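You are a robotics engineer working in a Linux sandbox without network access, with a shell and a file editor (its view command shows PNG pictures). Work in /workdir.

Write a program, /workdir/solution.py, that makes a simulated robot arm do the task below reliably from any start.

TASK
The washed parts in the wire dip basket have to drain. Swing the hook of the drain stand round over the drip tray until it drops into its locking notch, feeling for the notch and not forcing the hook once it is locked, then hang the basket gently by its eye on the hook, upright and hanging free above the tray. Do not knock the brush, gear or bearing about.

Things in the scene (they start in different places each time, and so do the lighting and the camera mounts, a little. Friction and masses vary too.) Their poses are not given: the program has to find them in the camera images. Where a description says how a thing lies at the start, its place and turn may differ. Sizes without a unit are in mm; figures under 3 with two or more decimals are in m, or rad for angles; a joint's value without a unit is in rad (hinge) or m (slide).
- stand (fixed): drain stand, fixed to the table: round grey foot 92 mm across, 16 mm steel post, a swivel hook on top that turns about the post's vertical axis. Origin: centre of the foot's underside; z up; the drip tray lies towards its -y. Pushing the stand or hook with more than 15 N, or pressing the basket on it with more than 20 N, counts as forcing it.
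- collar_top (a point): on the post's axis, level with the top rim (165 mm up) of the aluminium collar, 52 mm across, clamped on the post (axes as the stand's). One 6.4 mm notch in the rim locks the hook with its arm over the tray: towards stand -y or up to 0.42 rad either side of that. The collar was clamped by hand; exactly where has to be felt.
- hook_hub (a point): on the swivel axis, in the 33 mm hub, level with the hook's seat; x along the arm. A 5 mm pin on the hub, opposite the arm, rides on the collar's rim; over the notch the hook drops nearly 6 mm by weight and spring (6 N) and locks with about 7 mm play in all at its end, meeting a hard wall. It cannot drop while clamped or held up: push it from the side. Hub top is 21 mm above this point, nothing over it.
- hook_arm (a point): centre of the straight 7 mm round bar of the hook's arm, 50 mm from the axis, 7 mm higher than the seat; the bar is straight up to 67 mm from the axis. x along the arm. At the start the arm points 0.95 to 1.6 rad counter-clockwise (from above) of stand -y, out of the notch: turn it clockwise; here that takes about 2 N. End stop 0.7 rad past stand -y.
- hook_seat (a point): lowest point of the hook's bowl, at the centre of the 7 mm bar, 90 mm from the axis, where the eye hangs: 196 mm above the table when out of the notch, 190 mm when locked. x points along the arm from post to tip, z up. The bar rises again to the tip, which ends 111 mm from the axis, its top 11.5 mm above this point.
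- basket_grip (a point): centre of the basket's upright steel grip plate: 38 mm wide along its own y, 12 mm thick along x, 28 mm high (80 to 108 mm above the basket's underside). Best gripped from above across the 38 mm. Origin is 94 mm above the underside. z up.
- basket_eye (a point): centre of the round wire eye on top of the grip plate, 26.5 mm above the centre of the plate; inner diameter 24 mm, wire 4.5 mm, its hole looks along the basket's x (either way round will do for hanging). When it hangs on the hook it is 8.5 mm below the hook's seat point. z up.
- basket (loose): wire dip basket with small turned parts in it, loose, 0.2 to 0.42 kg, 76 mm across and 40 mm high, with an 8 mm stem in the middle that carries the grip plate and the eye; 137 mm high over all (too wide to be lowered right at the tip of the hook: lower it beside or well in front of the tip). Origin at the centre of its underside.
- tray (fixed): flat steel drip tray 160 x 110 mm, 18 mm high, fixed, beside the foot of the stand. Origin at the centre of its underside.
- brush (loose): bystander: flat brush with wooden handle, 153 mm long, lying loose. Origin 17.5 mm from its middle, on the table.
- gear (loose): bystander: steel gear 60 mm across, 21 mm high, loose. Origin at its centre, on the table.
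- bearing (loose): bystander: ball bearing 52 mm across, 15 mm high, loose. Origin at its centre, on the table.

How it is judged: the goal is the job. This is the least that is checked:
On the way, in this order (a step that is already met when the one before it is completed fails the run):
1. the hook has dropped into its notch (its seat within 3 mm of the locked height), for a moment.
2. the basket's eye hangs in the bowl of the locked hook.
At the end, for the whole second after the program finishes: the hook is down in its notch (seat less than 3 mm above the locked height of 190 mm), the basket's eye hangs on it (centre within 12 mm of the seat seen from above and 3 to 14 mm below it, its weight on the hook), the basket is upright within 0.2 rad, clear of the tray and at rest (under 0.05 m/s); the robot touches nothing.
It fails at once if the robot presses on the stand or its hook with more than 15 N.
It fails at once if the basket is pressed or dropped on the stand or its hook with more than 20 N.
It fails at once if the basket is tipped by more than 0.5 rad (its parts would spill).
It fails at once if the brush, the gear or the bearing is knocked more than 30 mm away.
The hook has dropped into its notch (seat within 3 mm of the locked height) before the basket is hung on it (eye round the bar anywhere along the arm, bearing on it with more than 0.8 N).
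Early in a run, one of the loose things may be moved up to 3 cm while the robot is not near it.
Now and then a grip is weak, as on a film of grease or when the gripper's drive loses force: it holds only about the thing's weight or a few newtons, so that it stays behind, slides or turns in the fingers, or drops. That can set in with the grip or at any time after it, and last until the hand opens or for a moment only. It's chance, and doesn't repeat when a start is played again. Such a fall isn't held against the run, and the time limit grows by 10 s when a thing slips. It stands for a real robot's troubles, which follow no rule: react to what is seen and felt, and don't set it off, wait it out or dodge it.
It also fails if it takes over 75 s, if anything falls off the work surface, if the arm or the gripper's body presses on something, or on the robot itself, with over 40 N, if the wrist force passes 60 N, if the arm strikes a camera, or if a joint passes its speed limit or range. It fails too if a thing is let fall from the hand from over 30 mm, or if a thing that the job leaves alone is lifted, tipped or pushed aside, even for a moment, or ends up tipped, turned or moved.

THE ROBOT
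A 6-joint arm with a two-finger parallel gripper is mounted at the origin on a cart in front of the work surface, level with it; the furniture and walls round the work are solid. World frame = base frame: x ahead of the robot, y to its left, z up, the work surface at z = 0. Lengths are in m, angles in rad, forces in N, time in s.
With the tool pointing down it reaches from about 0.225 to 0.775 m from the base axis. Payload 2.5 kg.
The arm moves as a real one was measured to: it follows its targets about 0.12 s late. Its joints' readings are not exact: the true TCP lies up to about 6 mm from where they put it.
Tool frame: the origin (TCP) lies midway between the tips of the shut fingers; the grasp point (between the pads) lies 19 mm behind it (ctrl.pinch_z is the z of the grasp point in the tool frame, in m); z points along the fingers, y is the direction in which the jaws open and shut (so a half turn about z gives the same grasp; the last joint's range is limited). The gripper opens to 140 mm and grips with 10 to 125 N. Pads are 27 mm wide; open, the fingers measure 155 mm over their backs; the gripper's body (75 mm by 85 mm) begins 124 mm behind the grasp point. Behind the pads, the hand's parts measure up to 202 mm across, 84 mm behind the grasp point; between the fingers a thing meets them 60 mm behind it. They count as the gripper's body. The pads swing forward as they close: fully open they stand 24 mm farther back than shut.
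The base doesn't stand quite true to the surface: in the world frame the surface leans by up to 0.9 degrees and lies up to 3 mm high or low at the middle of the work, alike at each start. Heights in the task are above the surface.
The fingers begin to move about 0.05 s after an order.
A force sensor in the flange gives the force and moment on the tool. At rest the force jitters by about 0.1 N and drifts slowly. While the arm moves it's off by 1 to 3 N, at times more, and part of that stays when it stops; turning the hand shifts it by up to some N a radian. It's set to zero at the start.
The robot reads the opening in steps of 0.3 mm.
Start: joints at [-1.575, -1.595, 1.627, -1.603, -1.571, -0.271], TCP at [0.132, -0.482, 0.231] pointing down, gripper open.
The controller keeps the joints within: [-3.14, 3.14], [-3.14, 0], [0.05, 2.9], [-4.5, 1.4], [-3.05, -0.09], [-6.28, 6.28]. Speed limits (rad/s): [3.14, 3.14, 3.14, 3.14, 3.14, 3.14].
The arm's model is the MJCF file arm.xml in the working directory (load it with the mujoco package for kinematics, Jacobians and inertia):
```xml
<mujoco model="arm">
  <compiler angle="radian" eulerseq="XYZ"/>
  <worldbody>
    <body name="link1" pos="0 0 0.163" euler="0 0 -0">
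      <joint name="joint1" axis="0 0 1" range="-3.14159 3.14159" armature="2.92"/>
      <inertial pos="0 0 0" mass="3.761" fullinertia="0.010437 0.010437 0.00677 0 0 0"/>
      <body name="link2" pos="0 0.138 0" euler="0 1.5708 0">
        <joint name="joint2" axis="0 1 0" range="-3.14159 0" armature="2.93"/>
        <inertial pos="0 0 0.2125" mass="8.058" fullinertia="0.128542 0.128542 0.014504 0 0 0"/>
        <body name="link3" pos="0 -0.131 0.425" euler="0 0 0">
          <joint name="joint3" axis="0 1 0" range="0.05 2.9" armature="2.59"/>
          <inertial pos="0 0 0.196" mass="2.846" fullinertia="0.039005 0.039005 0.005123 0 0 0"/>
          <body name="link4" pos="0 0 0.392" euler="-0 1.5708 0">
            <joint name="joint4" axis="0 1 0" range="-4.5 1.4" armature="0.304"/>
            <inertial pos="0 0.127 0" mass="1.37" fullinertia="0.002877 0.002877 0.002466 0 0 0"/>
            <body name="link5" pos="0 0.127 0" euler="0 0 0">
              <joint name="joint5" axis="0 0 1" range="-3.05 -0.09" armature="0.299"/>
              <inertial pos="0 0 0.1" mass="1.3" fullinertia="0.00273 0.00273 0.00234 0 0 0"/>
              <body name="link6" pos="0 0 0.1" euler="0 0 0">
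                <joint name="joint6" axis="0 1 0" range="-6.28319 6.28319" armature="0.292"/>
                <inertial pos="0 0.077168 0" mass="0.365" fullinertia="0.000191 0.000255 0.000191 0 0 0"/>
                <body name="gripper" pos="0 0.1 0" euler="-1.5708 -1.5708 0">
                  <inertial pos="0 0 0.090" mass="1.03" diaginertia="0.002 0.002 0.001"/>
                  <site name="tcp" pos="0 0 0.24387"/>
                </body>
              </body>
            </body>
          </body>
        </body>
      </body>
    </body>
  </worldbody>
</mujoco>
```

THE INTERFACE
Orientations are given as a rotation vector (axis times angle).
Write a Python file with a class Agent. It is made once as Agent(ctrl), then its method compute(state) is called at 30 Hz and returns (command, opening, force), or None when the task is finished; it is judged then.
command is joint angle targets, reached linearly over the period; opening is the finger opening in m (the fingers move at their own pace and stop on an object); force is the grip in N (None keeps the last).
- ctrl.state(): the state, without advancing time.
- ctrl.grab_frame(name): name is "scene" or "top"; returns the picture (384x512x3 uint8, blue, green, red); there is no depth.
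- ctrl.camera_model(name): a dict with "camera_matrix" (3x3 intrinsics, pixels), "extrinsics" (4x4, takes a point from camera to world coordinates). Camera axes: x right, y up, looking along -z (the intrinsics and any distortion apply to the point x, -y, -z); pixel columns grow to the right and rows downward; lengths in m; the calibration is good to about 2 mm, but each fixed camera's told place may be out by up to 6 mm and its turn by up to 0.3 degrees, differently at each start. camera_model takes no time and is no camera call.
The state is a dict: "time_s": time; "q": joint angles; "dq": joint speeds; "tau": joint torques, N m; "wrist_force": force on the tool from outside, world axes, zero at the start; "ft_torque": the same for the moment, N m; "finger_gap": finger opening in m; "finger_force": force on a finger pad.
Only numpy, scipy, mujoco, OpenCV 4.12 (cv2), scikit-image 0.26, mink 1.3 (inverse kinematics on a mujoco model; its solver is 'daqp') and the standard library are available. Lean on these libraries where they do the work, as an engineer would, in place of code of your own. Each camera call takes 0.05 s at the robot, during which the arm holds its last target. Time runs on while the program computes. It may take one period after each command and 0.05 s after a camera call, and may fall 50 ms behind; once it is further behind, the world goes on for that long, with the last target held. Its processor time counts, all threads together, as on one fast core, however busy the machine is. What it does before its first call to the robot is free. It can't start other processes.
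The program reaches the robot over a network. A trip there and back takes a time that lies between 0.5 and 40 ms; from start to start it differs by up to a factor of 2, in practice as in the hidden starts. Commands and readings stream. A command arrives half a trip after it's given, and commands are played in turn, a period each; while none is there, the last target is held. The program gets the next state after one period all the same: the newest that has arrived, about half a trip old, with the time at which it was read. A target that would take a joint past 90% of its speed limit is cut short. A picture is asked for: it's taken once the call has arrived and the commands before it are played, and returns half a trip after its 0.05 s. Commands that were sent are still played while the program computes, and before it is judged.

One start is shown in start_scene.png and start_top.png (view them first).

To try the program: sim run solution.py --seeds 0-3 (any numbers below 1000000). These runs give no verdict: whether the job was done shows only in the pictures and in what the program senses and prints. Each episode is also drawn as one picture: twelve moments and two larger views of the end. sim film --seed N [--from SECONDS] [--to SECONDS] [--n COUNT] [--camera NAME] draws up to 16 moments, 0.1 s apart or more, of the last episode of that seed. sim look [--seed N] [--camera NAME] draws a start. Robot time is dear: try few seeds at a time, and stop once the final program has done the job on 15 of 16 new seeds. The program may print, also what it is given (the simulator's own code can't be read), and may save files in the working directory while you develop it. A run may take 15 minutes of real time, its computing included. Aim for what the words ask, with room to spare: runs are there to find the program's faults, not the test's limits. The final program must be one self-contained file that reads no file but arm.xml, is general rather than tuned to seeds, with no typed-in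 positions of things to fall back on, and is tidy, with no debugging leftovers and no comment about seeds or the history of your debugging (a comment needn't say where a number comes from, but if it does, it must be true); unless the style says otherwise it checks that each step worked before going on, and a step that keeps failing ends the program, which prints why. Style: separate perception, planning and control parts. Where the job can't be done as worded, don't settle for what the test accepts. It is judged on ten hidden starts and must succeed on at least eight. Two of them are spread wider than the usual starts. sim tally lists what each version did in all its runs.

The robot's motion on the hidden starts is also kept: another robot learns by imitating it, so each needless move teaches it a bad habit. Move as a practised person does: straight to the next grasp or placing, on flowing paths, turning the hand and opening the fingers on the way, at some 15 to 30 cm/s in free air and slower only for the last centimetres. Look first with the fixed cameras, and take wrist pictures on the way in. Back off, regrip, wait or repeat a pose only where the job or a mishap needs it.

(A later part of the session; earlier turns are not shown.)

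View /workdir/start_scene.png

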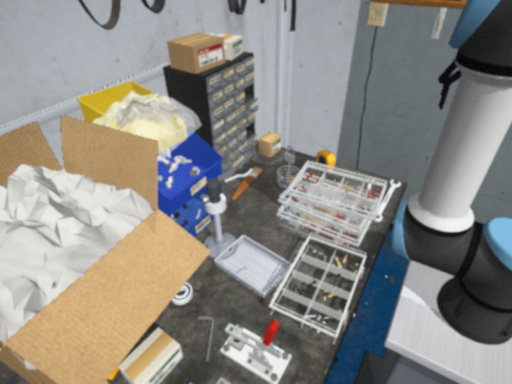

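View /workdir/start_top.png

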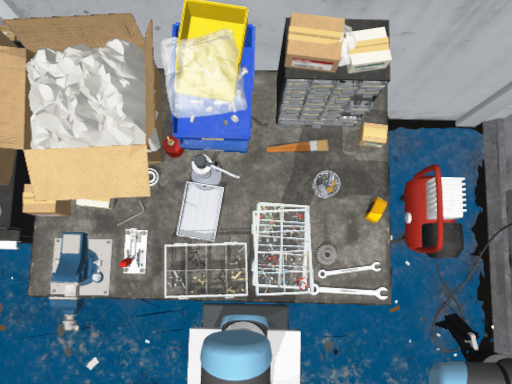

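```bash
cd /workdir; cat f2.txt; md5sum solution.py; sim run solution.py --seeds 308-315 > f3.txt 2>&1; cat f3.txt; ls pics/film_*_3[01]?.png
```

```bash
cd /workdir; sed -n 1,520p solution.py
```

```bash
cd /workdir; sed -n '521,$p' solution.py
```

```text
seed 300: ran (21.06 s, 0.38 s of it while the program computed)
  peaks (forces smoothed over 0.04 s; joint_speed as a share of its limit): {'wrist_N': 5.42, 'joint_speed': 0.55}
  printed:
    The hook is locked and the basket hangs on it.
seed 301: ran (22.44 s, 0.47 s of it while the program computed)
  peaks (forces smoothed over 0.04 s; joint_speed as a share of its limit): {'wrist_N': 4.81, 'joint_speed': 0.51}
  printed:
    The hook is locked and the basket hangs on it.
seed 302: ran (19.49 s, 0.41 s of it while the program computed)
  peaks (forces smoothed over 0.04 s; joint_speed as a share of its limit): {'wrist_N': 4.47, 'joint_speed': 0.39}
  printed:
    The hook is locked and the basket hangs on it.
seed 303: ran (21.32 s, 0.42 s of it while the program computed)
  peaks (forces smoothed over 0.04 s; joint_speed as a share of its limit): {'wrist_N': 4.76, 'joint_speed': 0.44}
  printed:
    The hook is locked and the basket hangs on it.
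seed 304: ran (27.08 s, 0.29 s of it while the program computed)
  peaks (forces smoothed over 0.04 s; joint_speed as a share of its limit): {'wrist_N': 4.4, 'joint_speed': 0.32}
  printed:
    The hook is locked and the basket hangs on it.
seed 305: ran (22.89 s, 0.49 s of it while the program computed)
  peaks (forces smoothed over 0.04 s; joint_speed as a share of its limit): {'wrist_N': 4.71, 'joint_speed': 0.34}
  printed:
    The hook is locked and the basket hangs on it.
seed 306: ran (27.7 s, 0.45 s of it while the program computed)
  peaks (forces smoothed over 0.04 s; joint_speed as a share of its limit): {'wrist_N': 6.66, 'joint_speed': 0.31}
  printed:
    The hook is locked and the basket hangs on it.
seed 307: ran (24.27 s, 0.34 s of it while the program computed)
  peaks (forces smoothed over 0.04 s; joint_speed as a share of its limit): {'wrist_N': 4.85, 'joint_speed': 0.39}
  printed:
    Mishap: the basket slipped in the fingers.
    The hook is locked and the basket hangs on it.
seed 300 drawn, picture: /workdir/pics/film_118_300.png
seed 301 drawn, picture: /workdir/pics/film_118_301.png
seed 302 drawn, picture: /workdir/pics/film_118_302.png
seed 303 drawn, picture: /workdir/pics/film_118_303.png
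seed 304 drawn, picture: /workdir/pics/film_118_304.png
seed 305 drawn, picture: /workdir/pics/film_118_305.png
seed 306 drawn, picture: /workdir/pics/film_118_306.png
seed 307 drawn, picture: /workdir/pics/film_118_307.png
8 run
363389a3e4b85ccd8b23b4b3fbda30e2  solution.py
seed 308: ran (19.62 s, 0.37 s of it while the program computed)
  peaks (forces smoothed over 0.04 s; joint_speed as a share of its limit): {'wrist_N': 5.38, 'joint_speed': 0.38}
  printed:
    The hook is locked and the basket hangs on it.
seed 309: ran (20.83 s, 0.42 s of it while the program computed)
  peaks (forces smoothed over 0.04 s; joint_speed as a share of its limit): {'wrist_N': 6.08, 'joint_speed': 0.49}
  printed:
    The hook is locked and the basket hangs on it.
seed 310: ran (20.83 s, 0.38 s of it while the program computed)
  peaks (forces smoothed over 0.04 s; joint_speed as a share of its limit): {'wrist_N': 4.66, 'joint_speed': 0.37}
  printed:
    The hook is locked and the basket hangs on it.
seed 311: ran (22.42 s, 0.42 s of it while the program computed)
  peaks (forces smoothed over 0.04 s; joint_speed as a share of its limit): {'wrist_N': 5.53, 'joint_speed': 0.45}
  printed:
    The hook is locked and the basket hangs on it.
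seed 312: ran (18.97 s, 0.33 s of it while the program computed)
  peaks (forces smoothed over 0.04 s; joint_speed as a share of its limit): {'wrist_N': 4.89, 'joint_speed': 0.55}
  printed:
    The hook is locked and the basket hangs on it.
seed 313: ran (22.1 s, 0.37 s of it while the program computed)
  peaks (forces smoothed over 0.04 s; joint_speed as a share of its limit): {'wrist_N': 5.37, 'joint_speed': 0.53}
  printed:
    The hook is locked and the basket hangs on it.
seed 314: ran (19.72 s, 0.38 s of it while the program computed)
  peaks (forces smoothed over 0.04 s; joint_speed as a share of its limit): {'wrist_N': 5.52, 'joint_speed': 0.35}
  printed:
    The hook is locked and the basket hangs on it.
seed 315: ran (21.62 s, 0.41 s of it while the program computed)
  peaks (forces smoothed over 0.04 s; joint_speed as a share of its limit): {'wrist_N': 5.49, 'joint_speed': 0.31}
  printed:
    The hook is locked and the basket hangs on it.
seed 308 drawn, picture: /workdir/pics/film_126_308.png
seed 309 drawn, picture: /workdir/pics/film_126_309.png
seed 310 drawn, picture: /workdir/pics/film_126_310.png
seed 311 drawn, picture: /workdir/pics/film_126_311.png
seed 312 drawn, picture: /workdir/pics/film_126_312.png
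seed 313 drawn, picture: /workdir/pics/film_126_313.png
seed 314 drawn, picture: /workdir/pics/film_126_314.png
seed 315 drawn, picture: /workdir/pics/film_126_315.png
8 run
pics/film_118_300.png
pics/film_118_301.png
pics/film_118_302.png
pics/film_118_303.png
pics/film_118_304.png
pics/film_118_305.png
pics/film_118_306.png
pics/film_118_307.png
pics/film_126_308.png
pics/film_126_309.png
pics/film_126_310.png
pics/film_126_311.png
pics/film_126_312.png
pics/film_126_313.png
pics/film_126_314.png
pics/film_126_315.png
```

```text
"""Lock the hook of the drain stand over the drip tray, then hang the dip basket on it.

Perception fits the known shapes to the two fixed cameras' pictures, planning turns the places found
into hand paths, and control follows them while feeling for contact. The cameras are too far out to
thread the eye by sight, so the two touches on the hook (first contact, notch wall) correct them.
"""
from dataclasses import dataclass

import cv2
import mink
import mujoco
import numpy as np
from scipy import ndimage, optimize
from scipy.interpolate import PchipInterpolator
from skimage.graph import route_through_array
from skimage.morphology import remove_small_holes

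cv2.setNumThreads(1)

# ---------------------------------------------------------------------------------------------
# Shapes of the things (m, rad)
# ---------------------------------------------------------------------------------------------
TRAY_LENGTH, TRAY_WIDTH, TRAY_HEIGHT = 0.160, 0.110, 0.018
TRAY_FROM_POST = 0.105
COLLAR_RADIUS, COLLAR_TOP = 0.026, 0.165
FOOT_RADIUS, HUB_RADIUS, BAR_RADIUS = 0.046, 0.0165, 0.0035
SEAT_FREE, SEAT_LOCKED = 0.196, 0.190
SEAT_REACH, TIP_REACH = 0.090, 0.111
BAR_RISE = PchipInterpolator([0.0, 0.067, 0.079, 0.090, 0.100, 0.108],   # bar above the seat,
                             [0.007, 0.007, 0.0025, 0.0, 0.0025, 0.008])  # by reach
NOTCH_SPREAD, END_STOP = 0.42, 0.7
BASKET_RADIUS, BASKET_RIM = 0.038, 0.040
PLATE_WIDTH, PLATE_THICKNESS, PLATE_BOTTOM, PLATE_TOP = 0.038, 0.012, 0.080, 0.108
GRIP_HEIGHT, EYE_HEIGHT, EYE_RADIUS, EYE_SAG = 0.094, 0.1205, 0.01425, 0.0085
WRIST_TOP, WRIST_RADIUS = 0.37, 0.038   # the arm's blue cap, above the grasp point

# All poses are in the bench frame, whose z = 0 is the work surface. This takes it to the base frame.
BENCH = mink.SE3.from_rotation_and_translation(mink.SO3.from_x_radians(0.011), np.array([0, 0, 0.002]))


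class Failure(Exception):
    """A step of the job could not be done."""


def heading(angle):
    return np.stack([np.cos(angle), np.sin(angle)], -1)


def across(angle):
    """The direction a quarter turn counter-clockwise of heading(angle)."""
    return heading(angle + np.pi / 2)


def at_height(xy, z):
    xy = np.asarray(xy, float)
    return np.stack(np.broadcast_arrays(xy[..., 0], xy[..., 1], z), -1)


def nearest_turn(angle, reference, period=2 * np.pi):
    return angle - period * np.round((angle - reference) / period)


# ---------------------------------------------------------------------------------------------
# Perception
# ---------------------------------------------------------------------------------------------
CIRCLE = heading(np.linspace(0, 2 * np.pi, 36, endpoint=False))


@dataclass
class Stand:
    axis: np.ndarray    # the post, seen from above
    tray_angle: float   # direction from the post to the tray
    hook_angle: float


@dataclass
class Basket:
    centre: np.ndarray  # the grip plate, seen from above
    yaw: float          # direction in which the eye's hole looks
    fallen: bool = False


class Grid:
    """Square cells over the part of the work surface that the arm can reach."""

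    def __init__(self, step):
        self.step = step
        self.xy = np.stack(np.mgrid[0.15:0.85:step, -0.6:0.6:step], -1)
        radius = np.linalg.norm(self.xy, axis=-1)
        self.reachable = (radius > 0.225) & (radius < 0.775)

    def cell(self, xy):
        return tuple(np.round((xy - self.xy[0, 0]) / self.step).astype(int).T)

    def sample(self, field, xy):
        return ndimage.map_coordinates(field, ((xy - self.xy[0, 0]) / self.step).T, order=1, mode="nearest")


class View:
    """One picture together with its camera's geometry."""

    def __init__(self, picture, model, shift=(0, 0)):
        self.colour = picture.astype(np.float32)
        self.white = np.log(self.colour.min(axis=2) + 20)   # high on bright, uncoloured things
        blue, green, red = np.moveaxis(self.colour, 2, 0) + 20
        self.steel = 4 * np.clip(np.log(blue / red), -0.25, 0.1)   # bluer than the bench, in shade too
        self.yellow = np.clip(5 * (0.88 - blue / green), 0, 1)
        self.matrix = np.asarray(model["camera_matrix"])
        self.pose = BENCH.inverse().as_matrix() @ model["extrinsics"]
        self.pose[:2, 3] += shift

    def project(self, points):
        local = (points - self.pose[:3, 3]) @ self.pose[:3, :3] * [1, -1, -1]
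        return local @ self.matrix[:2].T / local[..., 2:]

    @staticmethod
    def sample(image, pixels):
        rows = pixels.reshape(-1, pixels.shape[-2], 2).astype(np.float32)
        values = cv2.remap(image, rows, None, cv2.INTER_CUBIC, borderMode=cv2.BORDER_REPLICATE)
        return values.reshape(pixels.shape[:-1] + image.shape[2:])

    def white_at(self, xy, z):
        return self.sample(self.white, self.project(at_height(xy, z)))

    def flanks(self, image, curve, width):
        """The image on a curve in space, and `width` pixels to either side of it."""
        pixels = self.project(curve)
        normal = np.gradient(pixels, axis=-2)[..., ::-1] * [1, -1]
        normal *= width / np.linalg.norm(normal, axis=-1, keepdims=True)
        return self.sample(image, np.stack([pixels, pixels + normal, pixels - normal]))

    def ridge(self, image, curve, width):
        """How clearly the image has a crest along the curve, -1 to 1."""
        middle, left, right = self.flanks(image, curve, width)
        return (np.tanh(2 * (middle - left)) + np.tanh(2 * (middle - right))).mean(axis=-1) / 2

    def wire(self, curve, width):
        """How clearly a steel wire, lit or shaded, runs along the curve."""
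        return self.ridge(self.white, curve, width) + self.ridge(self.steel, curve, width)

    def edge(self, curve):
        """How clearly an outline runs along the curve, 0 to 1."""
        _, left, right = self.flanks(self.colour, curve, 0.8)
        return np.tanh(4 * (abs(left - right) / (left + right + 40)).mean(axis=-1)).mean(axis=-1)


def climb(score, start, steps, evaluations=120):
    """The nearest maximum of score, and its value."""
    start, steps = np.asarray(start, float), np.asarray(steps)
    simplex = np.vstack([np.zeros(len(start)), np.eye(len(start))])
    best = optimize.minimize(lambda u: -score(start + u * steps), simplex[0], method="Nelder-Mead",
                             options=dict(initial_simplex=simplex, xatol=0.03, fatol=1e-3,
                                          maxfev=evaluations))
    return start + best.x * steps, -best.fun


def peaks(score, spacing, count):
    cells = np.argwhere((score == ndimage.maximum_filter(score, spacing)) & (score > 0))
    return [tuple(c) for c in cells[np.argsort(-score[tuple(cells.T)])[:count]]]


def offsets(reach, step):
    ticks = np.arange(-round(reach / step), round(reach / step) + 1) * step
    return np.stack(np.meshgrid(ticks, ticks, indexing="ij"), -1)


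def bar_line(axis, angle, seat):
    reach = np.linspace(0.034, 0.106, 25)
    xy = np.asarray(axis)[..., None, :] + reach[:, None] * heading(angle)[..., None, :]
    return at_height(xy, seat + BAR_RISE(reach))


def bar_score(view, axis, angle):
    return view.ridge(view.white, bar_line(axis, angle, SEAT_FREE), 2.2)


def column_score(view, axis):
    """How well the outlines of hub and collar fit an upright axis."""
    facing = np.arctan2(*(view.pose[:2, 3] - np.reshape(axis, (-1, 2))[0])[::-1])
    axis = np.asarray(axis)[..., None, :]
    arc = np.linspace(-1, 1, 20)
    hub = at_height(axis - HUB_RADIUS * heading(facing + 1.7 * arc), SEAT_FREE + 0.016)
    collar = at_height(axis + COLLAR_RADIUS * heading(facing + 2.0 * arc), COLLAR_TOP)
    sides = [view.edge(at_height(axis + side * radius * across(facing), np.linspace(low, high, 6)))
             for radius, low, high in ((HUB_RADIUS, SEAT_FREE, SEAT_FREE + 0.016),
                                       (COLLAR_RADIUS, 0.143, COLLAR_TOP))
             for side in (-1, 1)]
    return (view.edge(hub) + view.edge(collar) + np.mean(sides, axis=0)) / 3


def tray_candidates(top):
    """Places and directions of the solid bright strips most like the tray."""
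    grid = Grid(0.006)
    image = ndimage.grey_opening(cv2.medianBlur(top.white_at(grid.xy, 0.01), 3), 4)
    around = offsets(0.11, grid.step)

    def contrast(outward, half_depth, half_span):
        on_side = abs(around @ across(outward)) < half_span
        outside = np.where(on_side, around @ heading(outward) - half_depth, 1)
        inner, outer = (outside < 0) & (outside > -0.02), (outside > 0) & (outside < 0.012)
        return np.tanh(2 * cv2.filter2D(image, -1, inner / inner.sum() - outer / outer.sum()))

    angles = np.arange(24) * np.pi / 24
    scores = np.array([
        2 * np.minimum(*(contrast(a + k * np.pi / 2, TRAY_WIDTH / 2, TRAY_LENGTH / 2) for k in (1, -1)))
        + sum(contrast(a + turn, TRAY_LENGTH / 2, TRAY_WIDTH / 2) for turn in (0, np.pi)) / 2
        for a in angles])
    return [(grid.xy[c], angles[scores[:, c[0], c[1]].argmax()])
            for c in peaks(scores.max(axis=0) * grid.reachable, 15, 3)]


def fit_tray(top, centre, angle):
    """Aligns a tray with the edges of its long sides; returns centre, angle and their contrast."""
    shifts, angles = np.mgrid[-0.014:0.015:0.001, angle - 0.24:angle + 0.25:0.02].reshape(2, -1, 1)
    centres = centre + shifts[..., None] * across(angles)
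    lines = centres + np.linspace(-0.45, 0.45, 14)[:, None] * TRAY_LENGTH * heading(angles)
    out = np.array([across(angles), -across(angles)])
    floor, wall, bench = (top.white_at(lines + out * (TRAY_WIDTH / 2 + d), TRAY_HEIGHT)
                          for d in (-0.008, -0.001, 0.003))
    sides = np.tanh(floor + wall - 2 * bench).mean(axis=-1)
    best = sides.sum(axis=0).argmax()
    return centres[best, 0], angles[best, 0], sides[:, best].min()


def find_stand(top):
    """The stand at the end of the tray, with the hook still out of its notch."""
    found = []
    near = np.mgrid[-0.026:0.027:0.002, -0.008:0.009:0.002].reshape(2, -1).T
    for candidate in tray_candidates(top):
        centre, angle, tray_fit = fit_tray(top, *candidate)
        for tray_angle in (angle, angle + np.pi):
            axes = centre - TRAY_FROM_POST * heading(tray_angle) + near @ [heading(angle), across(angle)]
            hub = top.white_at(axes[:, None] + 0.011 * CIRCLE, SEAT_FREE + 0.02).mean(axis=1)
            rim = top.white_at(axes[:, None] + 0.022 * CIRCLE, COLLAR_TOP).mean(axis=1)
            fits = column_score(top, axes) + np.tanh(rim - hub)
            axis = axes[fits.argmax()]
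            hook_angles = tray_angle + np.arange(0.5, 2.1, 0.02)
            bars = bar_score(top, axis, hook_angles)
            found.append((tray_fit + fits.max() + bars.max(),
                          Stand(axis, tray_angle, hook_angles[bars.argmax()])))
    quality, stand = max(found, key=lambda f: f[0])
    if quality < 1.8:
        raise Failure("the drain stand and its tray are not to be seen")

    def fit(p):
        tip = top.white_at(p[:2] + np.outer([TIP_REACH - 0.003, TIP_REACH + 0.003], heading(p[2])),
                           SEAT_FREE + 0.008)
        return (column_score(top, p[:2]) + bar_score(top, p[:2], p[2])
                + 0.3 * (tip[0] - tip[1]))

    best, _ = climb(fit, [*stand.axis, stand.hook_angle], [0.001, 0.001, 0.02])
    return Stand(best[:2], stand.tray_angle, best[2])


def find_rim(top):
    """Centre of the basket's bright wire rim, and how clearly it is seen."""
    def rim_score(centre):
        wire, outside, inside = (top.white_at(centre + radius * CIRCLE, BASKET_RIM)
                                 for radius in BASKET_RADIUS + np.array([-0.001, 0.004, -0.006]))
        return (np.tanh(3 * (wire - outside)) + np.tanh(3 * (wire - inside))).mean() / 2

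    grid = Grid(0.0025)
    off_rim = abs(np.linalg.norm(offsets(0.05, grid.step), axis=-1) - BASKET_RADIUS + 0.001)
    wire, beside = off_rim < 0.002, (off_rim > 0.004) & (off_rim < 0.008)
    image = top.white_at(grid.xy, BASKET_RIM)
    detail = np.tanh(5 * (image - cv2.GaussianBlur(image, (0, 0), 2)))
    score = cv2.filter2D(detail, -1, wire / wire.sum() - beside / beside.sum())
    fits = [climb(rim_score, grid.xy[c], [0.001, 0.001], 40) for c in peaks(score * grid.reachable, 9, 3)]
    return max(fits, key=lambda f: f[1])


class BasketPicture:
    """Compares the pixels inside the rim with a drawing of the parts, the grip plate and the eye."""

    # The turned parts in the basket's frame: x, y, top, radius, material.
    PARTS = [(0.0013, -0.0214, 0.008, 0.0101, "steel"), (0.0148, -0.0088, 0.012, 0.0112, "brass"),
             (-0.0208, 0.0081, 0.004, 0.0122, "dark"), (-0.0111, -0.0114, 0.016, 0.0095, "steel"),
             (0.0178, 0.0096, 0.008, 0.0114, "brass")]
    BLUR = 0.003

    def __init__(self, top, centre):
        pixels = np.round(top.project(at_height(centre, BASKET_RIM))) + offsets(20, 1).reshape(-1, 2)
        rays = at_height(pixels, 1) @ np.linalg.inv(top.matrix).T * [1, -1, -1] @ top.pose[:3, :3].T
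        slope = rays[:, :2] / rays[:, 2:]
        foot = top.pose[:2, 3] - slope * top.pose[2, 3]
        inside = np.linalg.norm(foot + slope * BASKET_RIM - centre, axis=1) < BASKET_RADIUS - 0.005
        self.foot, self.slope = foot[inside], slope[inside]
        colour = top.sample(top.colour, pixels[inside])
        self.grey = colour.mean(axis=1)
        self.yellow = np.clip((colour[:, 2] - colour[:, 0]) / (colour[:, 2] + 20), 0, 0.5)

    def layers(self, centre, yaw, lean):
        """Share of each pixel covered by each kind of surface."""
        axes = np.array([heading(yaw), across(yaw)])
        foot, slope = axes @ (self.foot - centre).T, axes @ (self.slope - lean).T

        def disc(x, y, z, radius):
            return np.hypot(foot[0] + slope[0] * z - x, foot[1] + slope[1] * z - y) - radius

        def plate(z):
            return np.maximum(abs(foot[0] + slope[0] * z) - PLATE_THICKNESS / 2,
                              abs(foot[1] + slope[1] * z) - PLATE_WIDTH / 2)

        eye = EYE_RADIUS * CIRCLE[::2]
        shapes = [(part[4], disc(*part[:4])) for part in self.PARTS] + [
            ("side", disc(0, 0, np.linspace(0, PLATE_BOTTOM, 6)[:, None], 0.004).min(axis=0)),
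            ("side", plate(np.linspace(PLATE_BOTTOM, PLATE_TOP, 4)[:, None]).min(axis=0)),
            ("top", plate(PLATE_TOP)),
            ("eye", disc(0, eye[:, :1], EYE_HEIGHT + eye[:, 1:], 0.0025).min(axis=0))]
        shares, uncovered = {}, np.ones(len(self.grey))
        for name, distance in reversed(shapes):
            cover = uncovered * np.clip(0.5 - distance / self.BLUR, 0, 1)
            shares[name] = shares.get(name, 0) + cover
            uncovered = uncovered - cover
        return dict(shares, mesh=uncovered)

    def score(self, centre, yaw, lean=0.0):
        """Explained share of the variation in brightness plus that in yellowness, up to 2."""
        layers = self.layers(centre, yaw, lean)
        design = np.array(list(layers.values()))
        grey = self.grey - self.grey.mean()
        shades = np.linalg.solve(design @ design.T + 2 * np.eye(len(design)), design @ grey)
        brass = np.corrcoef(layers["brass"] + 1e-6 * self.grey, self.yellow)[0, 1]
        return 1 - np.var(grey - shades @ design) / np.var(grey) + max(brass, 0) ** 2


def find_basket(top):
    """The basket standing upright on the bench, or None."""
    centre, clarity = find_rim(top)
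    if clarity < 0.45:
        return None
    picture = BasketPicture(top, centre)
    yaw = max(np.arange(0, 2 * np.pi, 0.13), key=lambda a: picture.score(centre, a))
    best, fit = climb(lambda p: picture.score(p[:2], p[2]), [*centre, yaw], [0.001, 0.001, 0.05], 50)
    return Basket((best[:2] + centre) / 2, best[2]) if fit > 0.9 else None


def guess_on_tray(top, background, stand):
    """Likely baskets going by the parts in it, as the rim does not stand out on the tray."""
    grid = Grid(0.0025)
    along, side = ((grid.xy - stand.axis) @ way(stand.tray_angle) for way in (heading, across))
    on_tray = (abs(along - TRAY_FROM_POST) < TRAY_LENGTH / 2) & (abs(side) < TRAY_WIDTH / 2 + 0.01)
    spot = grid.xy[on_tray & (top.sample(top.yellow, top.project(at_height(grid.xy, 0.01))) > 0.6)]
    if len(spot) < 5:
        return []
    brass = np.mean([part[0] for part in BasketPicture.PARTS if part[4] == "brass"])
    changed = cv2.dilate((abs(top.white - background.white) > 0.1).astype(np.float32), np.ones((3, 3)))

    def likeness(guess):
        picture = BasketPicture(top, guess.centre)
        inside = top.project(at_height(guess.centre + 0.8 * BASKET_RADIUS * CIRCLE, BASKET_RIM / 2))
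        dark = picture.layers(guess.centre, guess.yaw, 0.0)["dark"]
        darkness = dark @ (picture.grey.mean() - picture.grey) / (dark.sum() + 5) / picture.grey.std()
        covered = top.sample(changed, inside).mean()
        return picture.score(guess.centre, guess.yaw) + 2 * covered + 0.3 * darkness

    guesses = [Basket(np.median(spot, axis=0) - brass * heading(yaw), yaw)
               for yaw in np.arange(0, 2 * np.pi, 0.2)]
    return sorted(guesses, key=likeness)[-2:]


def find_fallen_basket(top, background, stand):
    """The basket, which may be on the tray or leaning on an edge, or None."""
    on_bench = find_basket(top)
    found, least = None, 0.8
    for guess in [on_bench] if on_bench else guess_on_tray(top, background, stand):
        picture = BasketPicture(top, guess.centre)

        def fit(p):
            return picture.score(p[:2], p[2], p[3:]) - 0.3 * np.linalg.norm(p[3:])

        start = max((np.r_[guess.centre, guess.yaw, lean] for lean in offsets(0.25, 0.05).reshape(-1, 2)),
                    key=fit)
        best, quality = climb(fit, start, [0.0015, 0.0015, 0.07, 0.02, 0.02], 150)
        if quality > least:
            found, least = Basket(best[:2] + PLATE_TOP * best[3:], best[2], fallen=True), quality
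    return found


def find_axis_from_side(scene, stand):
    """Where the scene camera, with its own mounting error, sees the stand's axis."""
    def fit(axis):
        return column_score(scene, axis) + bar_score(scene, axis, stand.hook_angle)

    axes = stand.axis + offsets(0.03, 0.0025).reshape(-1, 2)
    return climb(fit, axes[fit(axes).argmax()], [0.001, 0.001], 30)[0]


def find_turned_hook(scene, axis, angle):
    """Direction of the hook, known to be near `angle`, and whether it looks dropped."""
    angles = angle + np.arange(-0.25, 0.25, 0.005)
    locked, free = (scene.wire(bar_line(axis, angles, seat), 2.2) - 2 * (angles - angle) ** 2
                    for seat in (SEAT_LOCKED, SEAT_FREE))
    return angles[locked.argmax()], locked.max() > free.max() + 0.05


def new_yellow(view, background):
    return np.clip(view.yellow - cv2.dilate(background.yellow, np.ones((3, 3))), 0, 1)


def find_sag(scene, background, eye, yaw, most):
    """How far the basket's eye is below `eye`, judged by rim and brass parts; None if not seen."""
    trials = np.stack(np.mgrid[-0.008:0.009:0.002, -0.008:most:0.001], -1).reshape(-1, 2)
    sags = trials[:, 1]
    bottoms = at_height(eye[:2] + trials[:, :1] * heading(yaw), eye[2] - sags - EYE_HEIGHT)[:, None]
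    rim = at_height((BASKET_RADIUS - 0.001) * CIRCLE, BASKET_RIM)
    brass = np.vstack([at_height(x * heading(yaw) + y * across(yaw) + radius * CIRCLE[::4], top + 0.002)
                       for x, y, top, _, material in BasketPicture.PARTS if material == "brass"
                       for radius in (0.004, 0.008)])
    yellow = cv2.GaussianBlur(new_yellow(scene, background), (0, 0), 1)
    unlikely = 0.12 * (sags > 0.004) + 0.05 * (trials[:, 0] / 0.008) ** 2
    fits = (scene.wire(bottoms + rim, 1.8) - unlikely
            + scene.sample(yellow, scene.project(bottoms + brass)).mean(axis=1))
    return sags[fits.argmax()] if fits.max() > 0.3 else None


def measure_swing(scenes, background, eye):
    """Amplitude with which the brass parts swing under `eye`, from pictures over most of a swing."""
    around = offsets(0.045, 0.0015)
    pixels = scenes[0].project(at_height(eye[:2] + around, eye[2] - EYE_HEIGHT + 0.01))
    inside = np.linalg.norm(around, axis=-1) < 0.045
    weights = [inside * scene.sample(new_yellow(scene, background), pixels) ** 2 for scene in scenes]
    centres = [np.tensordot(weight, around) / (weight.sum() + 1) for weight in weights]
    return np.sqrt(2 * np.var(centres, axis=0).sum())


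class Clutter:
    """Distances to the boxes and bins that stand about on the bench."""

    def __init__(self, top, stand, basket_centre):
        self.grid = Grid(0.005)
        colour = top.colour
        coloured = np.ptp(colour, axis=2) > 0.36 * colour.max(axis=2)
        lines = cv2.morphologyEx(top.white, cv2.MORPH_GRADIENT, np.ones((3, 3))) > 0.15
        busy = (coloured | lines).astype(np.uint8)
        along, side = heading(stand.tray_angle), across(stand.tray_angle)
        tray = [stand.axis + (TRAY_FROM_POST + i * TRAY_LENGTH / 2) * along + j * TRAY_WIDTH / 2 * side
                for i in (-1, 1) for j in (-1, 1)]
        hook = stand.axis + np.outer([0, TIP_REACH], heading(stand.hook_angle))
        for outline, heights in ((tray, [0, TRAY_HEIGHT]), (hook, [SEAT_FREE]),
                                 (stand.axis + FOOT_RADIUS * CIRCLE, [0]),
                                 (stand.axis + COLLAR_RADIUS * CIRCLE, [0, COLLAR_TOP]),
                                 (basket_centre + BASKET_RADIUS * CIRCLE, [0, BASKET_RIM])):
            corners = top.project(np.vstack([at_height(outline, z) for z in heights]))
            hull = cv2.convexHull(np.round(corners).astype(np.int32))
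            cv2.fillConvexPoly(busy, hull, 0)
            cv2.polylines(busy, [hull], True, 0, 5)
        busy = remove_small_holes(cv2.morphologyEx(busy, cv2.MORPH_CLOSE, np.ones((3, 3))) > 0,
                                  max_size=150)
        # What is narrower than a box is a flat thing such as the brush.
        boxes = cv2.morphologyEx(busy.astype(np.float32), cv2.MORPH_OPEN, np.ones((23, 23)))
        # A tall, upright thing covers its place in the picture at more than one height.
        taken = np.all([top.sample(boxes, top.project(at_height(self.grid.xy, z))) > 0.5
                        for z in (0.05, 0.11)], axis=0)
        cells = ndimage.distance_transform_edt(~taken) - ndimage.distance_transform_edt(taken)
        self.distance = self.grid.step * (cells + taken - 0.5)

    def room(self, xy):
        return self.grid.sample(self.distance, xy)


# ---------------------------------------------------------------------------------------------
# Planning
# ---------------------------------------------------------------------------------------------
PERIOD = 1 / 30
# A pose holds the grasp point, the turn of the hand and the finger opening.
XY, XYZ, Z, YAW, PITCH, ROLL, OPENING = slice(2), slice(3), 2, 3, 4, 5, 6
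FREE_SPEED, CARRY_SPEED, TURN_SPEED = 0.28, 0.22, 1.5
PAD_HALF_WIDTH = 0.0135
PUSH_REACH, PUSH_HEIGHT = 0.060, 0.204
OVER_BASKET, OVER_HOOK = 0.194, 0.252
PUSH_OFFSET = PAD_HALF_WIDTH + BAR_RADIUS
SQUEEZE = PLATE_WIDTH - 0.010   # the opening that is ordered to hold the plate
EYE_OVER_GRIP = EYE_HEIGHT - GRIP_HEIGHT


def pose(xy, z, yaw, pitch=0.0, roll=0.0, opening=0.0):
    return np.array([*xy, z, yaw, pitch, roll, opening])


def altered(base, index, value):
    result = base.copy()
    result[index] = value
    return result


def trajectory(start, legs, blend=0.35):
    """One pose per period along legs of (pose, speed), with corners and ends rounded."""
    poses, times = [start], [0.0]
    for end, speed in legs:
        step = end - poses[-1]
        times.append(times[-1] + max(np.linalg.norm(step[:3]) / speed,
                                     np.linalg.norm(step[YAW:OPENING]) / TURN_SPEED, 1e-6))
        poses.append(end)
    window = np.hanning(max(3, round(blend / PERIOD)) + 2)[1:-1] ** 0.5
    ticks = np.arange(-len(window) / 2, times[-1] / PERIOD + len(window) / 2 + 1) * PERIOD
    samples = np.stack([np.interp(ticks, times, column) for column in np.transpose(poses)], -1)
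    return ndimage.convolve1d(samples, window / window.sum(), axis=0, mode="nearest")[1:]


def route(grid, room, start, goal):
    """A short, smooth way over the bench that keeps some room to spare wherever it can."""
    cost = 1 + (np.clip(0.025 - room, 0, None) / 0.012) ** 2
    cells, _ = route_through_array(cost, grid.cell(start), grid.cell(goal))
    points = np.vstack([start, grid.xy[tuple(np.transpose(cells))][1:-1], goal])

    def price(line):
        return cost[grid.cell(line)][1:] @ np.linalg.norm(np.diff(line, axis=0), axis=1)

    first = 0
    while first < len(points) - 1:
        for last in range(len(points) - 1, first, -1):
            chord = np.linspace(points[first], points[last], last - first + 1)
            if last - first < 4 or price(chord) <= price(points[first:last + 1]) + 0.002:
                break
        points[first:last + 1], first = chord, last
    padded = np.pad(points, ((10, 10), (0, 0)), mode="reflect", reflect_type="odd")
    return ndimage.gaussian_filter1d(padded, 1.8, axis=0)[10:-10]
```

```text
def legs_along(points, start, end, speeds):
    """Legs over the points; the hand turns and opens in the middle of the way."""
    share = np.r_[0, np.cumsum(np.linalg.norm(np.diff(points, axis=0), axis=1))]
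    share = np.clip((share / max(share[-1], 1e-9) - 0.15) / 0.6, 0, 1)
    return [(altered(start + s * (end - start), XY, xy), speed)
            for xy, s, speed in zip(points, share, np.broadcast_to(speeds, len(points)))]


class Sweep:
    """The arc on which the edges of the shut fingers push the hook's bar clockwise."""

    def __init__(self, stand, hand_yaw):
        self.stand = stand
        self.twist = nearest_turn(stand.hook_angle + np.pi / 2, hand_yaw + 0.5, np.pi) - stand.hook_angle

    def pose(self, angle):
        xy = self.stand.axis + PUSH_REACH * heading(angle) + PUSH_OFFSET * across(angle)
        return pose(xy, PUSH_HEIGHT, angle + self.twist)

    def legs(self, angle):
        """From `angle`: gently up to the bar, briskly round, and slowly where the notch may be."""
        legs = []
        for last, speed in ((self.stand.hook_angle - 0.12, 0.03),
                            (self.stand.tray_angle + NOTCH_SPREAD + 0.2, 0.06),
                            (self.stand.tray_angle - END_STOP - 0.15, 0.018)):
            if last < angle:
                legs += [(self.pose(a), speed) for a in np.linspace(angle, last, 30)[1:]]
                angle = last
        return legs

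    def run_up(self, clutter):
        """The angle behind the bar at which the fingers come down, sharing the room that there is."""
        room = clutter.room(self.pose(self.stand.hook_angle)[None, :2])[0] - PAD_HALF_WIDTH
        return self.stand.hook_angle + np.clip(0.6 * room, 0.011, 0.017) / PUSH_REACH


def touched_angle(stand, finger):
    """Direction of the bar when the fingers at `finger` touch it."""
    arm = finger - stand.axis
    angle = np.arctan2(arm[1], arm[0]) - np.arcsin(PUSH_OFFSET / np.linalg.norm(arm))
    return nearest_turn(angle, stand.tray_angle)


def camera_error(axis, touches):
    """The shift from seen to felt places, from touches of (finger, seen angle of the bar, doubt)."""
    rows = [across(angle) / doubt for _, angle, doubt in touches]
    gaps = [((finger - axis) @ across(angle) - PUSH_OFFSET) / doubt for finger, angle, doubt in touches]
    return np.linalg.lstsq(np.vstack([rows, np.eye(2) / 0.004]), np.r_[gaps, 0, 0], rcond=None)[0]


def hook_distance(stand, xy):
    from_post = xy - stand.axis
    along = np.clip(from_post @ heading(stand.hook_angle), 0, TIP_REACH)
    return np.linalg.norm(from_post - np.multiply.outer(along, heading(stand.hook_angle)), axis=-1)


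def room_from_stand(stand, xy, half_width=0.034, overhang=0.0):
    """Room between a hand at `xy` and the hook or the collar with its clamping screw."""
    from_post = xy - stand.axis
    before_tip = from_post @ heading(stand.hook_angle) - TIP_REACH - PAD_HALF_WIDTH - overhang
    beside = abs(from_post @ across(stand.hook_angle)) - half_width
    corner = np.hypot(np.maximum(beside, 0), np.maximum(before_tip, 0))
    return np.minimum(corner + np.minimum(np.maximum(beside, before_tip), 0),
                      np.linalg.norm(from_post, axis=-1) - 0.075)


def hand_section(grasp, half_depth, half_width, height, points):
    """Outline of the hand at a height above the grasp point, seen from above about that point."""
    sides = np.stack(np.meshgrid([-1, 1], np.linspace(-1, 1, points)), -1).reshape(-1, 2)
    local = sides * [half_depth, half_width] + height * np.tan([grasp[PITCH], -grasp[ROLL]])
    return local @ np.array([heading(grasp[YAW]), across(grasp[YAW])])


def hand_outline(grasp, points=7):
    """Outlines of the hand's widest parts: finger joints, knuckles and body."""
    sections = ((0.014, 0.030 + grasp[OPENING] / 2, 0.055), (0.015, 0.067, 0.14), (0.038, 0.030, 0.13))
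    return np.vstack([hand_section(grasp, *section, points) for section in sections])


def plan_grasp(basket, stand, clutter, hand_yaw):
    """The grip across the plate: upright, or narrower and leaning where something stands close."""
    def from_hook(grasp):
        links = hand_section(grasp, 0.021, 0.064, SEAT_LOCKED - GRIP_HEIGHT, 31)
        return hook_distance(stand, basket.centre + links).min()

    def shortfall(grasp):
        from_clutter = clutter.room(basket.centre + hand_outline(grasp)).min()
        return (max(0.009 - from_clutter, 0) + 0.15 * max(0.018 - from_clutter, 0)
                + 3 * max(0.012 - from_hook(grasp), 0))

    def cost(grasp):
        lean = abs(grasp[ROLL]) + 0.4 * abs(grasp[PITCH]) + 2 * grasp[PITCH] ** 2
        return 40 * shortfall(grasp) + lean - grasp[OPENING]

    yaw = nearest_turn(basket.yaw, hand_yaw, np.pi)
    wide = 0.09 if basket.fallen else 0.064
    upright = pose(basket.centre, GRIP_HEIGHT, yaw, opening=wide)
    if shortfall(upright) == 0:
        return upright
    best = min((pose(basket.centre, GRIP_HEIGHT, yaw, pitch, roll, opening)
                for pitch in np.linspace(-0.56, 0.56, 15) for roll in np.linspace(-0.2, 0.2, 11)
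                for opening in (wide, 0.054)), key=cost)
    if from_hook(best) < 0.005:
        raise Failure("the basket stands under the hook, where the hand cannot reach it")
    return best


def drawn_back(low, height, sideways=1.0):
    """The pose raised to `height` along the fingers; `sideways` scales the drift along the jaws."""
    lean = np.tan(low[PITCH]) * heading(low[YAW]) - sideways * np.tan(low[ROLL]) * across(low[YAW])
    return altered(low, XYZ, low[XYZ] + max(height - low[Z], 0) * np.r_[lean, 1])


def raised(low, stand):
    """The pose drawn back until it clears the basket, or the hook if that is near."""
    return drawn_back(low, OVER_HOOK if hook_distance(stand, low[XY]) < 0.1 else OVER_BASKET, 0.4)


def lookout(start, camera, place, doubt):
    """A pose nearer the base in which the wrist does not hide `place` from the top camera."""
    share = (camera[Z] - OVER_HOOK - WRIST_TOP) / (camera[Z] - BASKET_RIM)
    sight = camera[XY] + share * (place - camera[XY])
    radius = np.linalg.norm(sight) - WRIST_RADIUS - share * (BASKET_RADIUS + 0.01 + doubt)
    return pose(max(radius, 0.25) * sight / np.linalg.norm(sight), OVER_HOOK, start[YAW],
                opening=start[OPENING])


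def plan_approach(start, grasp, stand, clutter):
    """Legs from `start` to above the basket and down along the fingers."""
    above = raised(grasp, stand)
    descent = [(drawn_back(grasp, GRIP_HEIGHT + 0.02, 0.4), 0.15), (grasp, 0.08)]
    if np.linalg.norm(start[XY] - grasp[XY]) < 0.03 and start[Z] < above[Z]:
        return [(drawn_back(grasp, start[Z], 0.4), 0.08), (grasp, 0.08)]
    grid = clutter.grid
    outline = np.vstack([hand_outline(hand, 2) for hand in (grasp, altered(grasp, [PITCH, ROLL], 0))])
    room = np.min([ndimage.shift(clutter.distance, -cells, order=0, mode="nearest")
                   for cells in np.unique(np.round(outline / grid.step), axis=0)], axis=0)
    # Clutter may be low enough to pass over; the stand is known not to be.
    room = np.minimum(np.maximum(room, -0.01), 3 * room_from_stand(stand, grid.xy))
    return legs_along(route(grid, room, start[XY], above[XY]), start, above, FREE_SPEED) + descent


def overhang_at_hook(stand, held):
    """How much nearer the post the fingers of a leaning hand are at the height of the hook."""
    inward = np.sign(np.cos(held[YAW] - stand.hook_angle)) * held[PITCH]
    return 0.04 * max(np.tan(inward), 0)


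def plan_threading(stand, held, correction=0.0):
    """Legs that lead the eye from before the tip, over it and down the bar to above the seat."""
    entry = TIP_REACH + PAD_HALF_WIDTH + 0.013 + overhang_at_hook(stand, held)
    yaw = nearest_turn(stand.hook_angle, held[YAW], np.pi)
    legs = []
    for reach, over_seat, speed in ((entry, 0.007, 0.07), (TIP_REACH + 0.009, 0.007, 0.07),
                                    (TIP_REACH - 0.006, 0.006, 0.017), (SEAT_REACH + 0.004, -0.001, 0.035),
                                    (SEAT_REACH, -0.004, 0.02)):
        eye = at_height(stand.axis + reach * heading(stand.hook_angle), SEAT_LOCKED + over_seat) + correction
        legs.append((pose(eye[XY], eye[Z] - EYE_OVER_GRIP, yaw, held[PITCH], opening=SQUEEZE), speed))
    return legs


def next_nudge(stand, nudge, push, attempt):
    """Where to try after the tip met the eye's wire: the way it pushed, or else to either side."""
    along = at_height(heading(stand.hook_angle), 0.0)
    aside = push - push @ along * along
    if np.linalg.norm(aside) > 0.5 * abs(push @ along):
        return nudge + 0.004 * aside / max(np.linalg.norm(aside), 0.5)
    return at_height(0.007 * (-1) ** attempt * (1 + attempt // 2) * across(stand.hook_angle), 0.0)


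def plan_carry(grasp, goal, stand, clutter):
    """Legs that lift the basket and take it round the clutter and the hook to `goal`."""
    lifted = altered(drawn_back(grasp, goal[Z]), OPENING, SQUEEZE)
    grid, overhang = clutter.grid, overhang_at_hook(stand, grasp)

    def way(end, half_width):
        from_stand = room_from_stand(stand, grid.xy, half_width, overhang)
        # Of the two, the stand is the one that must on no account be touched.
        room = np.min([clutter.distance - BASKET_RADIUS, from_stand, 4 * from_stand - 0.015], axis=0)
        points = route(grid, room, lifted[XY], end[XY])
        return points, grid.sample(room, points)

    end, finish = goal, []
    points, rooms = way(goal, 0.034)
    near_hook = np.flatnonzero(hook_distance(stand, points) < 0.06)
    if len(points) > 16 and rooms[near_hook].min(initial=1) < 0.004:
        # The hand goes through the gap narrow side on and turns in front of the tip.
        turning = altered(goal, XY, goal[XY] + 0.012 * heading(stand.hook_angle))
        points, rooms = way(turning, 0.026)
        dx, dy = points[-3] - points[-15]
        end = altered(turning, YAW, nearest_turn(np.arctan2(dy, dx) + np.pi / 2, goal[YAW], np.pi))
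        finish = [(turning, 0.08), (goal, 0.08)]
    speeds = np.interp(rooms[1:], [0.005, 0.018], [0.08, CARRY_SPEED])
    return legs_along(points, lifted, end, np.r_[CARRY_SPEED, speeds]) + finish


# ---------------------------------------------------------------------------------------------
# Control
# ---------------------------------------------------------------------------------------------
GRIP_FORCE = 30.0
SENSOR_LEVER = 0.225
LAG = 0.15
GAP_TOLERANCE, HELD_GAP, RELEASE_OPENING = 0.003, SQUEEZE + 0.0015, 0.052
SWING_PERIOD, STILL = 0.6, 0.0025   # of the hanging basket; the amplitude that counts as at rest
ATTEMPTS, THREADING_ATTEMPTS = 5, 4


class Mishap(Exception):
    """The basket is out of the hand, near `place`, and has to be picked up again."""

    def __init__(self, reason, place, unmoved=False):
        super().__init__(reason)
        self.place, self.unmoved = place, unmoved


class Arm:
    """Turns poses into joint commands and keeps the recent readings."""

    def __init__(self, ctrl):
        model = mujoco.MjModel.from_xml_path("arm.xml")
        self.ordered, self.measured = mink.Configuration(model), mink.Configuration(model)
        self.task = mink.FrameTask("tcp", "site", position_cost=1.0, orientation_cost=1.0)
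        self.pinch = mink.SE3.from_translation(np.array([0, 0, ctrl.pinch_z]))
        self.places, self.forces, self.gaps = [], [], []
        state = ctrl.state()
        self.ordered.update(state["q"])
        self.sense(state)
        self.target = pose(self.place[XY], self.place[Z], self.hand().rotation().compute_yaw_radians(),
                           opening=self.gap)

    def hand(self):
        return BENCH.inverse() @ self.measured.get_transform_frame_to_world("tcp", "site") @ self.pinch

    def sense(self, state):
        self.measured.update(state["q"])
        self.place, self.gap = self.hand().translation(), state["finger_gap"]
        # Sideways forces at the fingers show far more cleanly in the moment than in the force.
        moment = state["ft_torque"]
        self.forces.append([-moment[1] / SENSOR_LEVER, moment[0] / SENSOR_LEVER, state["wrist_force"][2]])
        self.places.append(self.place)
        self.gaps.append(self.gap)

    def force(self, periods=1):
        return np.mean(self.forces[-periods:], axis=0)

    def command(self, target):
        self.target = target
        turn = mink.SO3.from_rpy_radians(np.pi + target[ROLL], target[PITCH], target[YAW])
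        hand = mink.SE3.from_rotation_and_translation(turn, target[XYZ])
        self.task.set_target(BENCH @ hand @ self.pinch.inverse())
        for _ in range(2):
            step = mink.solve_ik(self.ordered, [self.task], 1.0, "daqp", damping=1e-6, limits=[])
            self.ordered.integrate_inplace(step, 1.0)
        return self.ordered.q, target[OPENING], GRIP_FORCE

    def move(self, legs, until=None, blend=0.35):
        """Follows the legs; True if `until` cut the move short."""
        for target in trajectory(self.target, legs, blend):
            if until and until():
                return True
            yield self.command(target)
        return False

    def travel(self, legs, until=None):
        """A move through free air, which brakes if `until` comes true or something is in the way."""
        collided = self.bump(22.0, periods=3)
        if (yield from self.move(legs, lambda: collided() or (until and until()))):
            if collided():
                yield from self.halt(self.places[-4])
                raise Failure("the hand or the basket ran into something")
            yield from self.hold(2 * LAG)

    def hold(self, seconds):
        for _ in range(round(seconds / PERIOD)):
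            yield self.command(self.target)

    def halt(self, place):
        """Takes back the commands that run ahead of the arm and lets it come to rest at `place`."""
        yield self.command(altered(self.target, XYZ, place))
        yield from self.hold(LAG)

    def fingers(self, opening, seconds):
        for gap in np.linspace(self.gap, opening, round(seconds / PERIOD) + 1)[1:]:
            yield self.command(altered(self.target, OPENING, gap))

    def bump(self, limit, periods=2, weights=1):
        """A test for whether the force has differed from now by more than `limit` for some periods."""
        rest = np.median(self.forces[-4:], axis=0)
        return lambda: np.linalg.norm((self.forces[-periods:] - rest) * weights, axis=1).min() > limit


class NotchFeeler:
    """Follows the push on the hook: first touch, steady drag, slack as it drops, then the wall."""

    def __init__(self, arm, stand):
        self.arm, self.stand = arm, stand
        self.idle, self.pushes = [], []
        self.first_touch, self.went_slack = None, False
        self.margin = 1.5

    def at_wall(self):
        arm = self.arm
        if self.first_touch is None:
            self.idle.append(arm.force())
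        force = arm.force() - np.median(self.idle[-9:], axis=0)
        push = force[XY] @ across(touched_angle(self.stand, arm.place[XY]))
        if self.first_touch is None:
            if push < 0.7:
                return False
            self.first_touch = arm.places[-2][XY]
        self.pushes.append(push)
        drag = np.median(self.pushes)
        self.went_slack |= len(self.pushes) > 8 and push < 0.4 * drag
        return push > min(max(1.2 * drag, 2.2) + self.margin, 7.0)


class Agent:
    def __init__(self, ctrl):
        self.ctrl = ctrl
        self.arm = Arm(ctrl)
        self.shifts = {"top": np.zeros(2), "scene": np.zeros(2)}   # corrections of the cameras' places
        self.stand = self.clutter = self.first_views = None
        self.steps = self.job()

    def compute(self, state):
        self.arm.sense(state)
        try:
            return next(self.steps, None)
        except Failure as reason:
            print(f"Stopped: {reason}.")
            return None

    def look(self, name):
        return View(self.ctrl.grab_frame(name), self.ctrl.camera_model(name), self.shifts[name])

    def shift_all(self, shift):
        """Moves the cameras and all that they have seen."""
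        self.shifts = {name: old + shift for name, old in self.shifts.items()}
        self.stand.axis = self.stand.axis + shift
        self.clutter.grid.xy += shift

    def job(self):
        last_seen = self.survey()
        yield from self.lock_hook()
        basket = find_basket(self.look("top"))
        away = self.arm.target[XY] + 0.02 * across(self.stand.hook_angle)
        start = altered(self.arm.target, XY, away)
        for _ in range(ATTEMPTS):
            if basket is None:
                basket = yield from self.look_for_basket(start, last_seen)
                start = self.arm.target
            grasp = plan_grasp(basket, self.stand, self.clutter, start[YAW])
            try:
                yield from self.grip(start, grasp)
                yield from self.carry(grasp)
                hanging_yaw = basket.yaw + self.arm.target[YAW] - grasp[YAW]
                yield from self.hang(grasp, hanging_yaw)
                yield from self.release(hanging_yaw)
                print("The hook is locked and the basket hangs on it.")
                return
            except Mishap as mishap:
                print(f"Mishap: {mishap}.")
                last_seen, start, basket.fallen = mishap.place, self.arm.target, True
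                if not mishap.unmoved:
                    basket, start = None, raised(start, self.stand)
        raise Failure(f"the basket could not be hung in {ATTEMPTS} tries")

    def survey(self):
        """Finds stand and clutter and makes the cameras agree; returns the basket's place."""
        top, scene = self.look("top"), self.look("scene")
        self.first_views = {"top": top, "scene": scene}
        self.stand = find_stand(top)
        basket_centre, _ = find_rim(top)
        self.clutter = Clutter(top, self.stand, basket_centre)
        disagreement = find_axis_from_side(scene, self.stand) - self.stand.axis
        self.shifts["scene"] = -disagreement
        self.shift_all(0.4 * np.clip(disagreement, -0.015, 0.015))
        return basket_centre

    def lock_hook(self):
        """Pushes the hook round until it has dropped and meets the wall of its notch."""
        arm, stand = self.arm, self.stand
        sweep = Sweep(stand, arm.target[YAW])
        angle = sweep.run_up(self.clutter)
        behind = sweep.pose(angle)
        yield from arm.travel([(altered(behind, Z, OVER_HOOK), FREE_SPEED), (behind, 0.09)])
        feeler = NotchFeeler(arm, stand)
        for _ in range(ATTEMPTS):
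            if not (yield from arm.move(sweep.legs(angle), feeler.at_wall, blend=0.2)):
                raise Failure("the hook met neither its notch nor its end stop")
            wall = arm.places[-3]
            yield from arm.halt(wall)
            angle = touched_angle(stand, wall[XY])
            seen, looks_dropped = find_turned_hook(self.look("scene"), stand.axis, angle)
            off_tray = seen - stand.tray_angle
            if abs(off_tray) < NOTCH_SPREAD + 0.15 and (feeler.went_slack or looks_dropped):
                break
            if off_tray < -NOTCH_SPREAD - 0.15:
                raise Failure("the hook reached its end stop without dropping into the notch")
            feeler.margin += 0.7
        else:
            raise Failure("the hook sticks before its notch")
        error = camera_error(stand.axis, [(feeler.first_touch, stand.hook_angle, 0.0008),
                                          (wall[XY], seen, 0.0012)])
        self.shift_all(error)
        stand.hook_angle = touched_angle(stand, wall[XY]) + 0.01

    def look_for_basket(self, start, near):
        """Draws the arm back out of the top camera's sight of the basket."""
        camera = np.asarray(self.ctrl.camera_model("top")["extrinsics"])[:3, 3]
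        for doubt in (0.03, 0.13):
            yield from self.arm.travel([(start, 0.15), (lookout(start, camera, near, doubt), FREE_SPEED)])
            yield from self.arm.hold(LAG)
            basket = find_fallen_basket(self.look("top"), self.first_views["top"], self.stand)
            if basket:
                return basket
            start = self.arm.target
        raise Failure("the basket is not to be seen standing upright")

    def grip(self, start, grasp):
        arm = self.arm
        yield from arm.travel(plan_approach(start, grasp, self.stand, self.clutter))
        yield from arm.fingers(SQUEEZE, 0.35)
        yield from arm.hold(0.1)
        if self.slipped() or arm.gap > PLATE_WIDTH + 2 * GAP_TOLERANCE:
            yield from arm.fingers(grasp[OPENING], 0.25)
            raise Mishap("the fingers did not close on the grip plate", grasp[XY])

    def slipped(self):
        return self.arm.gap < PLATE_WIDTH - GAP_TOLERANCE

    def carry(self, grasp):
        arm = self.arm
        entry, _ = plan_threading(self.stand, grasp)[0]
        yield from arm.travel(plan_carry(grasp, entry, self.stand, self.clutter), self.slipped)
        yield from arm.hold(LAG)
        if self.slipped():
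            yield from self.give_up_grip(grasp)

    def give_up_grip(self, grasp):
        """After the plate has left the pads: puts the basket back if it is still held by its eye."""
        arm = self.arm
        if arm.gap > HELD_GAP:
            back = plan_carry(grasp, arm.target, self.stand, self.clutter)[::-1]
            low = altered(grasp, [Z, OPENING], [EYE_HEIGHT + 0.03, SQUEEZE])
            yield from arm.travel(back + [(low, 0.06)], lambda: arm.gap < HELD_GAP)
            landed = arm.bump(2.5)
            yield from arm.move([(altered(low, Z, GRIP_HEIGHT), 0.015)],
                                lambda: arm.gap < HELD_GAP or landed())
            yield from arm.halt(arm.place)
        last_held = arm.places[np.flatnonzero(np.array(arm.gaps) > HELD_GAP)[-1]][XY]
        yield from arm.fingers(grasp[OPENING], 0.3)
        raise Mishap("the basket slipped in the fingers", last_held,
                     unmoved=np.linalg.norm(last_held - grasp[XY]) < 0.006)

    def hang(self, grasp, yaw):
        """Threads the eye on the hook and lowers it until the hook bears it."""
        arm, stand = self.arm, self.stand

        def reach(place):
            return (place[XY] - stand.axis) @ heading(stand.hook_angle)

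        nudge = np.zeros(3)
        for attempt in range(THREADING_ATTEMPTS):
            eye = arm.target[XYZ] + [0, 0, EYE_OVER_GRIP]
            sag = find_sag(self.look("scene"), self.first_views["scene"], eye, yaw, most=0.033) or 0
            legs = plan_threading(stand, arm.target, nudge + [0, 0, sag - 0.002 if sag > 0.0045 else 0])
            if attempt:
                legs[1:] = [(end, 0.01) for end, _ in legs[1:]]
            free, bumped = arm.force(4), arm.bump(2.5, weights=[1, 1, 0.45])
            blocked = yield from arm.move(legs, lambda: bumped() or self.slipped(), blend=0.15)
            push = arm.force() - free
            if blocked:
                yield from arm.halt(arm.places[-3])
            if blocked and reach(arm.place) > SEAT_REACH + 0.008:
                nudge = next_nudge(stand, nudge, push, attempt)
            elif not self.slipped() and (yield from self.seat(free, legs[-1][0])):
                return
            yield from arm.move([leg for leg in legs[:0:-1] if reach(leg[0]) > reach(arm.place) - 0.002]
                                + legs[:1], blend=0.15)
            yield from arm.hold(LAG)
            if self.slipped():
                yield from self.give_up_grip(grasp)
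        raise Failure("the eye does not go over the hook")

    def seat(self, free, over_seat):
        """Sets the eye down in the bowl; if it lands high, feels whether it goes lower farther in."""
        arm = self.arm
        if not (yield from self.lower(free)):
            return False
        first = arm.target
        if first[Z] < over_seat[Z] - 0.0035:
            return True
        for inward in (0.01, 0.0):
            up = altered(arm.target, Z, max(arm.target[Z], first[Z]) + 0.005)
            aside = altered(up, XY, over_seat[XY] - inward * heading(self.stand.hook_angle))
            yield from arm.move([(up, 0.02), (aside, 0.02)], arm.bump(7.0), blend=0.15)
            landed = yield from self.lower(free)
            if not landed or arm.target[Z] < first[Z] - 0.001:
                break
        return landed

    def lower(self, free):
        """Lowers the eye; True once the hook takes the weight that the hand bore in `free`."""
        arm = self.arm
        level = min(arm.force(8)[Z], free[Z] + 0.5)
        lowest = altered(arm.target, Z, arm.target[Z] - 0.016)
        seated = yield from arm.move([(lowest, 0.010)], lambda: arm.force(2)[Z] > level + 1.4, blend=0.1)
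        yield from arm.hold(0.1)
        return seated and not self.slipped()

    def release(self, yaw):
        """Lets go without leaving the basket swinging, lifts the hand and looks that it hangs."""
        arm, stand, background = self.arm, self.stand, self.first_views["scene"]
        eye = at_height(stand.axis + SEAT_REACH * heading(stand.hook_angle), SEAT_LOCKED - EYE_SAG)
        for attempt in range(ATTEMPTS):
            if attempt:
                yield from self.steady()
            yield from arm.fingers(RELEASE_OPENING, 1.2)
            swing = measure_swing([self.look("scene") for _ in range(6)], background, eye)
            if swing < STILL:
                break
        yield from arm.travel([(altered(arm.target, Z, OVER_HOOK), 0.15)])
        sag = find_sag(self.look("scene"), background, eye, yaw, most=0.065)
        if sag is None:
            raise Failure("the basket was let go over the hook but is not to be seen hanging there")
        if sag > 0.04:
            raise Mishap("the basket did not stay on the hook", eye[XY])
        if swing >= STILL:
            raise Failure("the basket hangs on the hook but keeps swinging")

    def steady(self):
        """Catches the swinging basket, lets it swing to the bottom and catches it again there."""
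        arm, pinch = self.arm, PLATE_WIDTH - 0.002
        yield from arm.fingers(pinch, 0.5)
        yield from arm.hold(LAG)
        yield arm.command(altered(arm.target, OPENING, PLATE_WIDTH + 0.003))
        yield from arm.hold(SWING_PERIOD / 4 - PERIOD)
        yield arm.command(altered(arm.target, OPENING, pinch))
        yield from arm.hold(2 * LAG)
```

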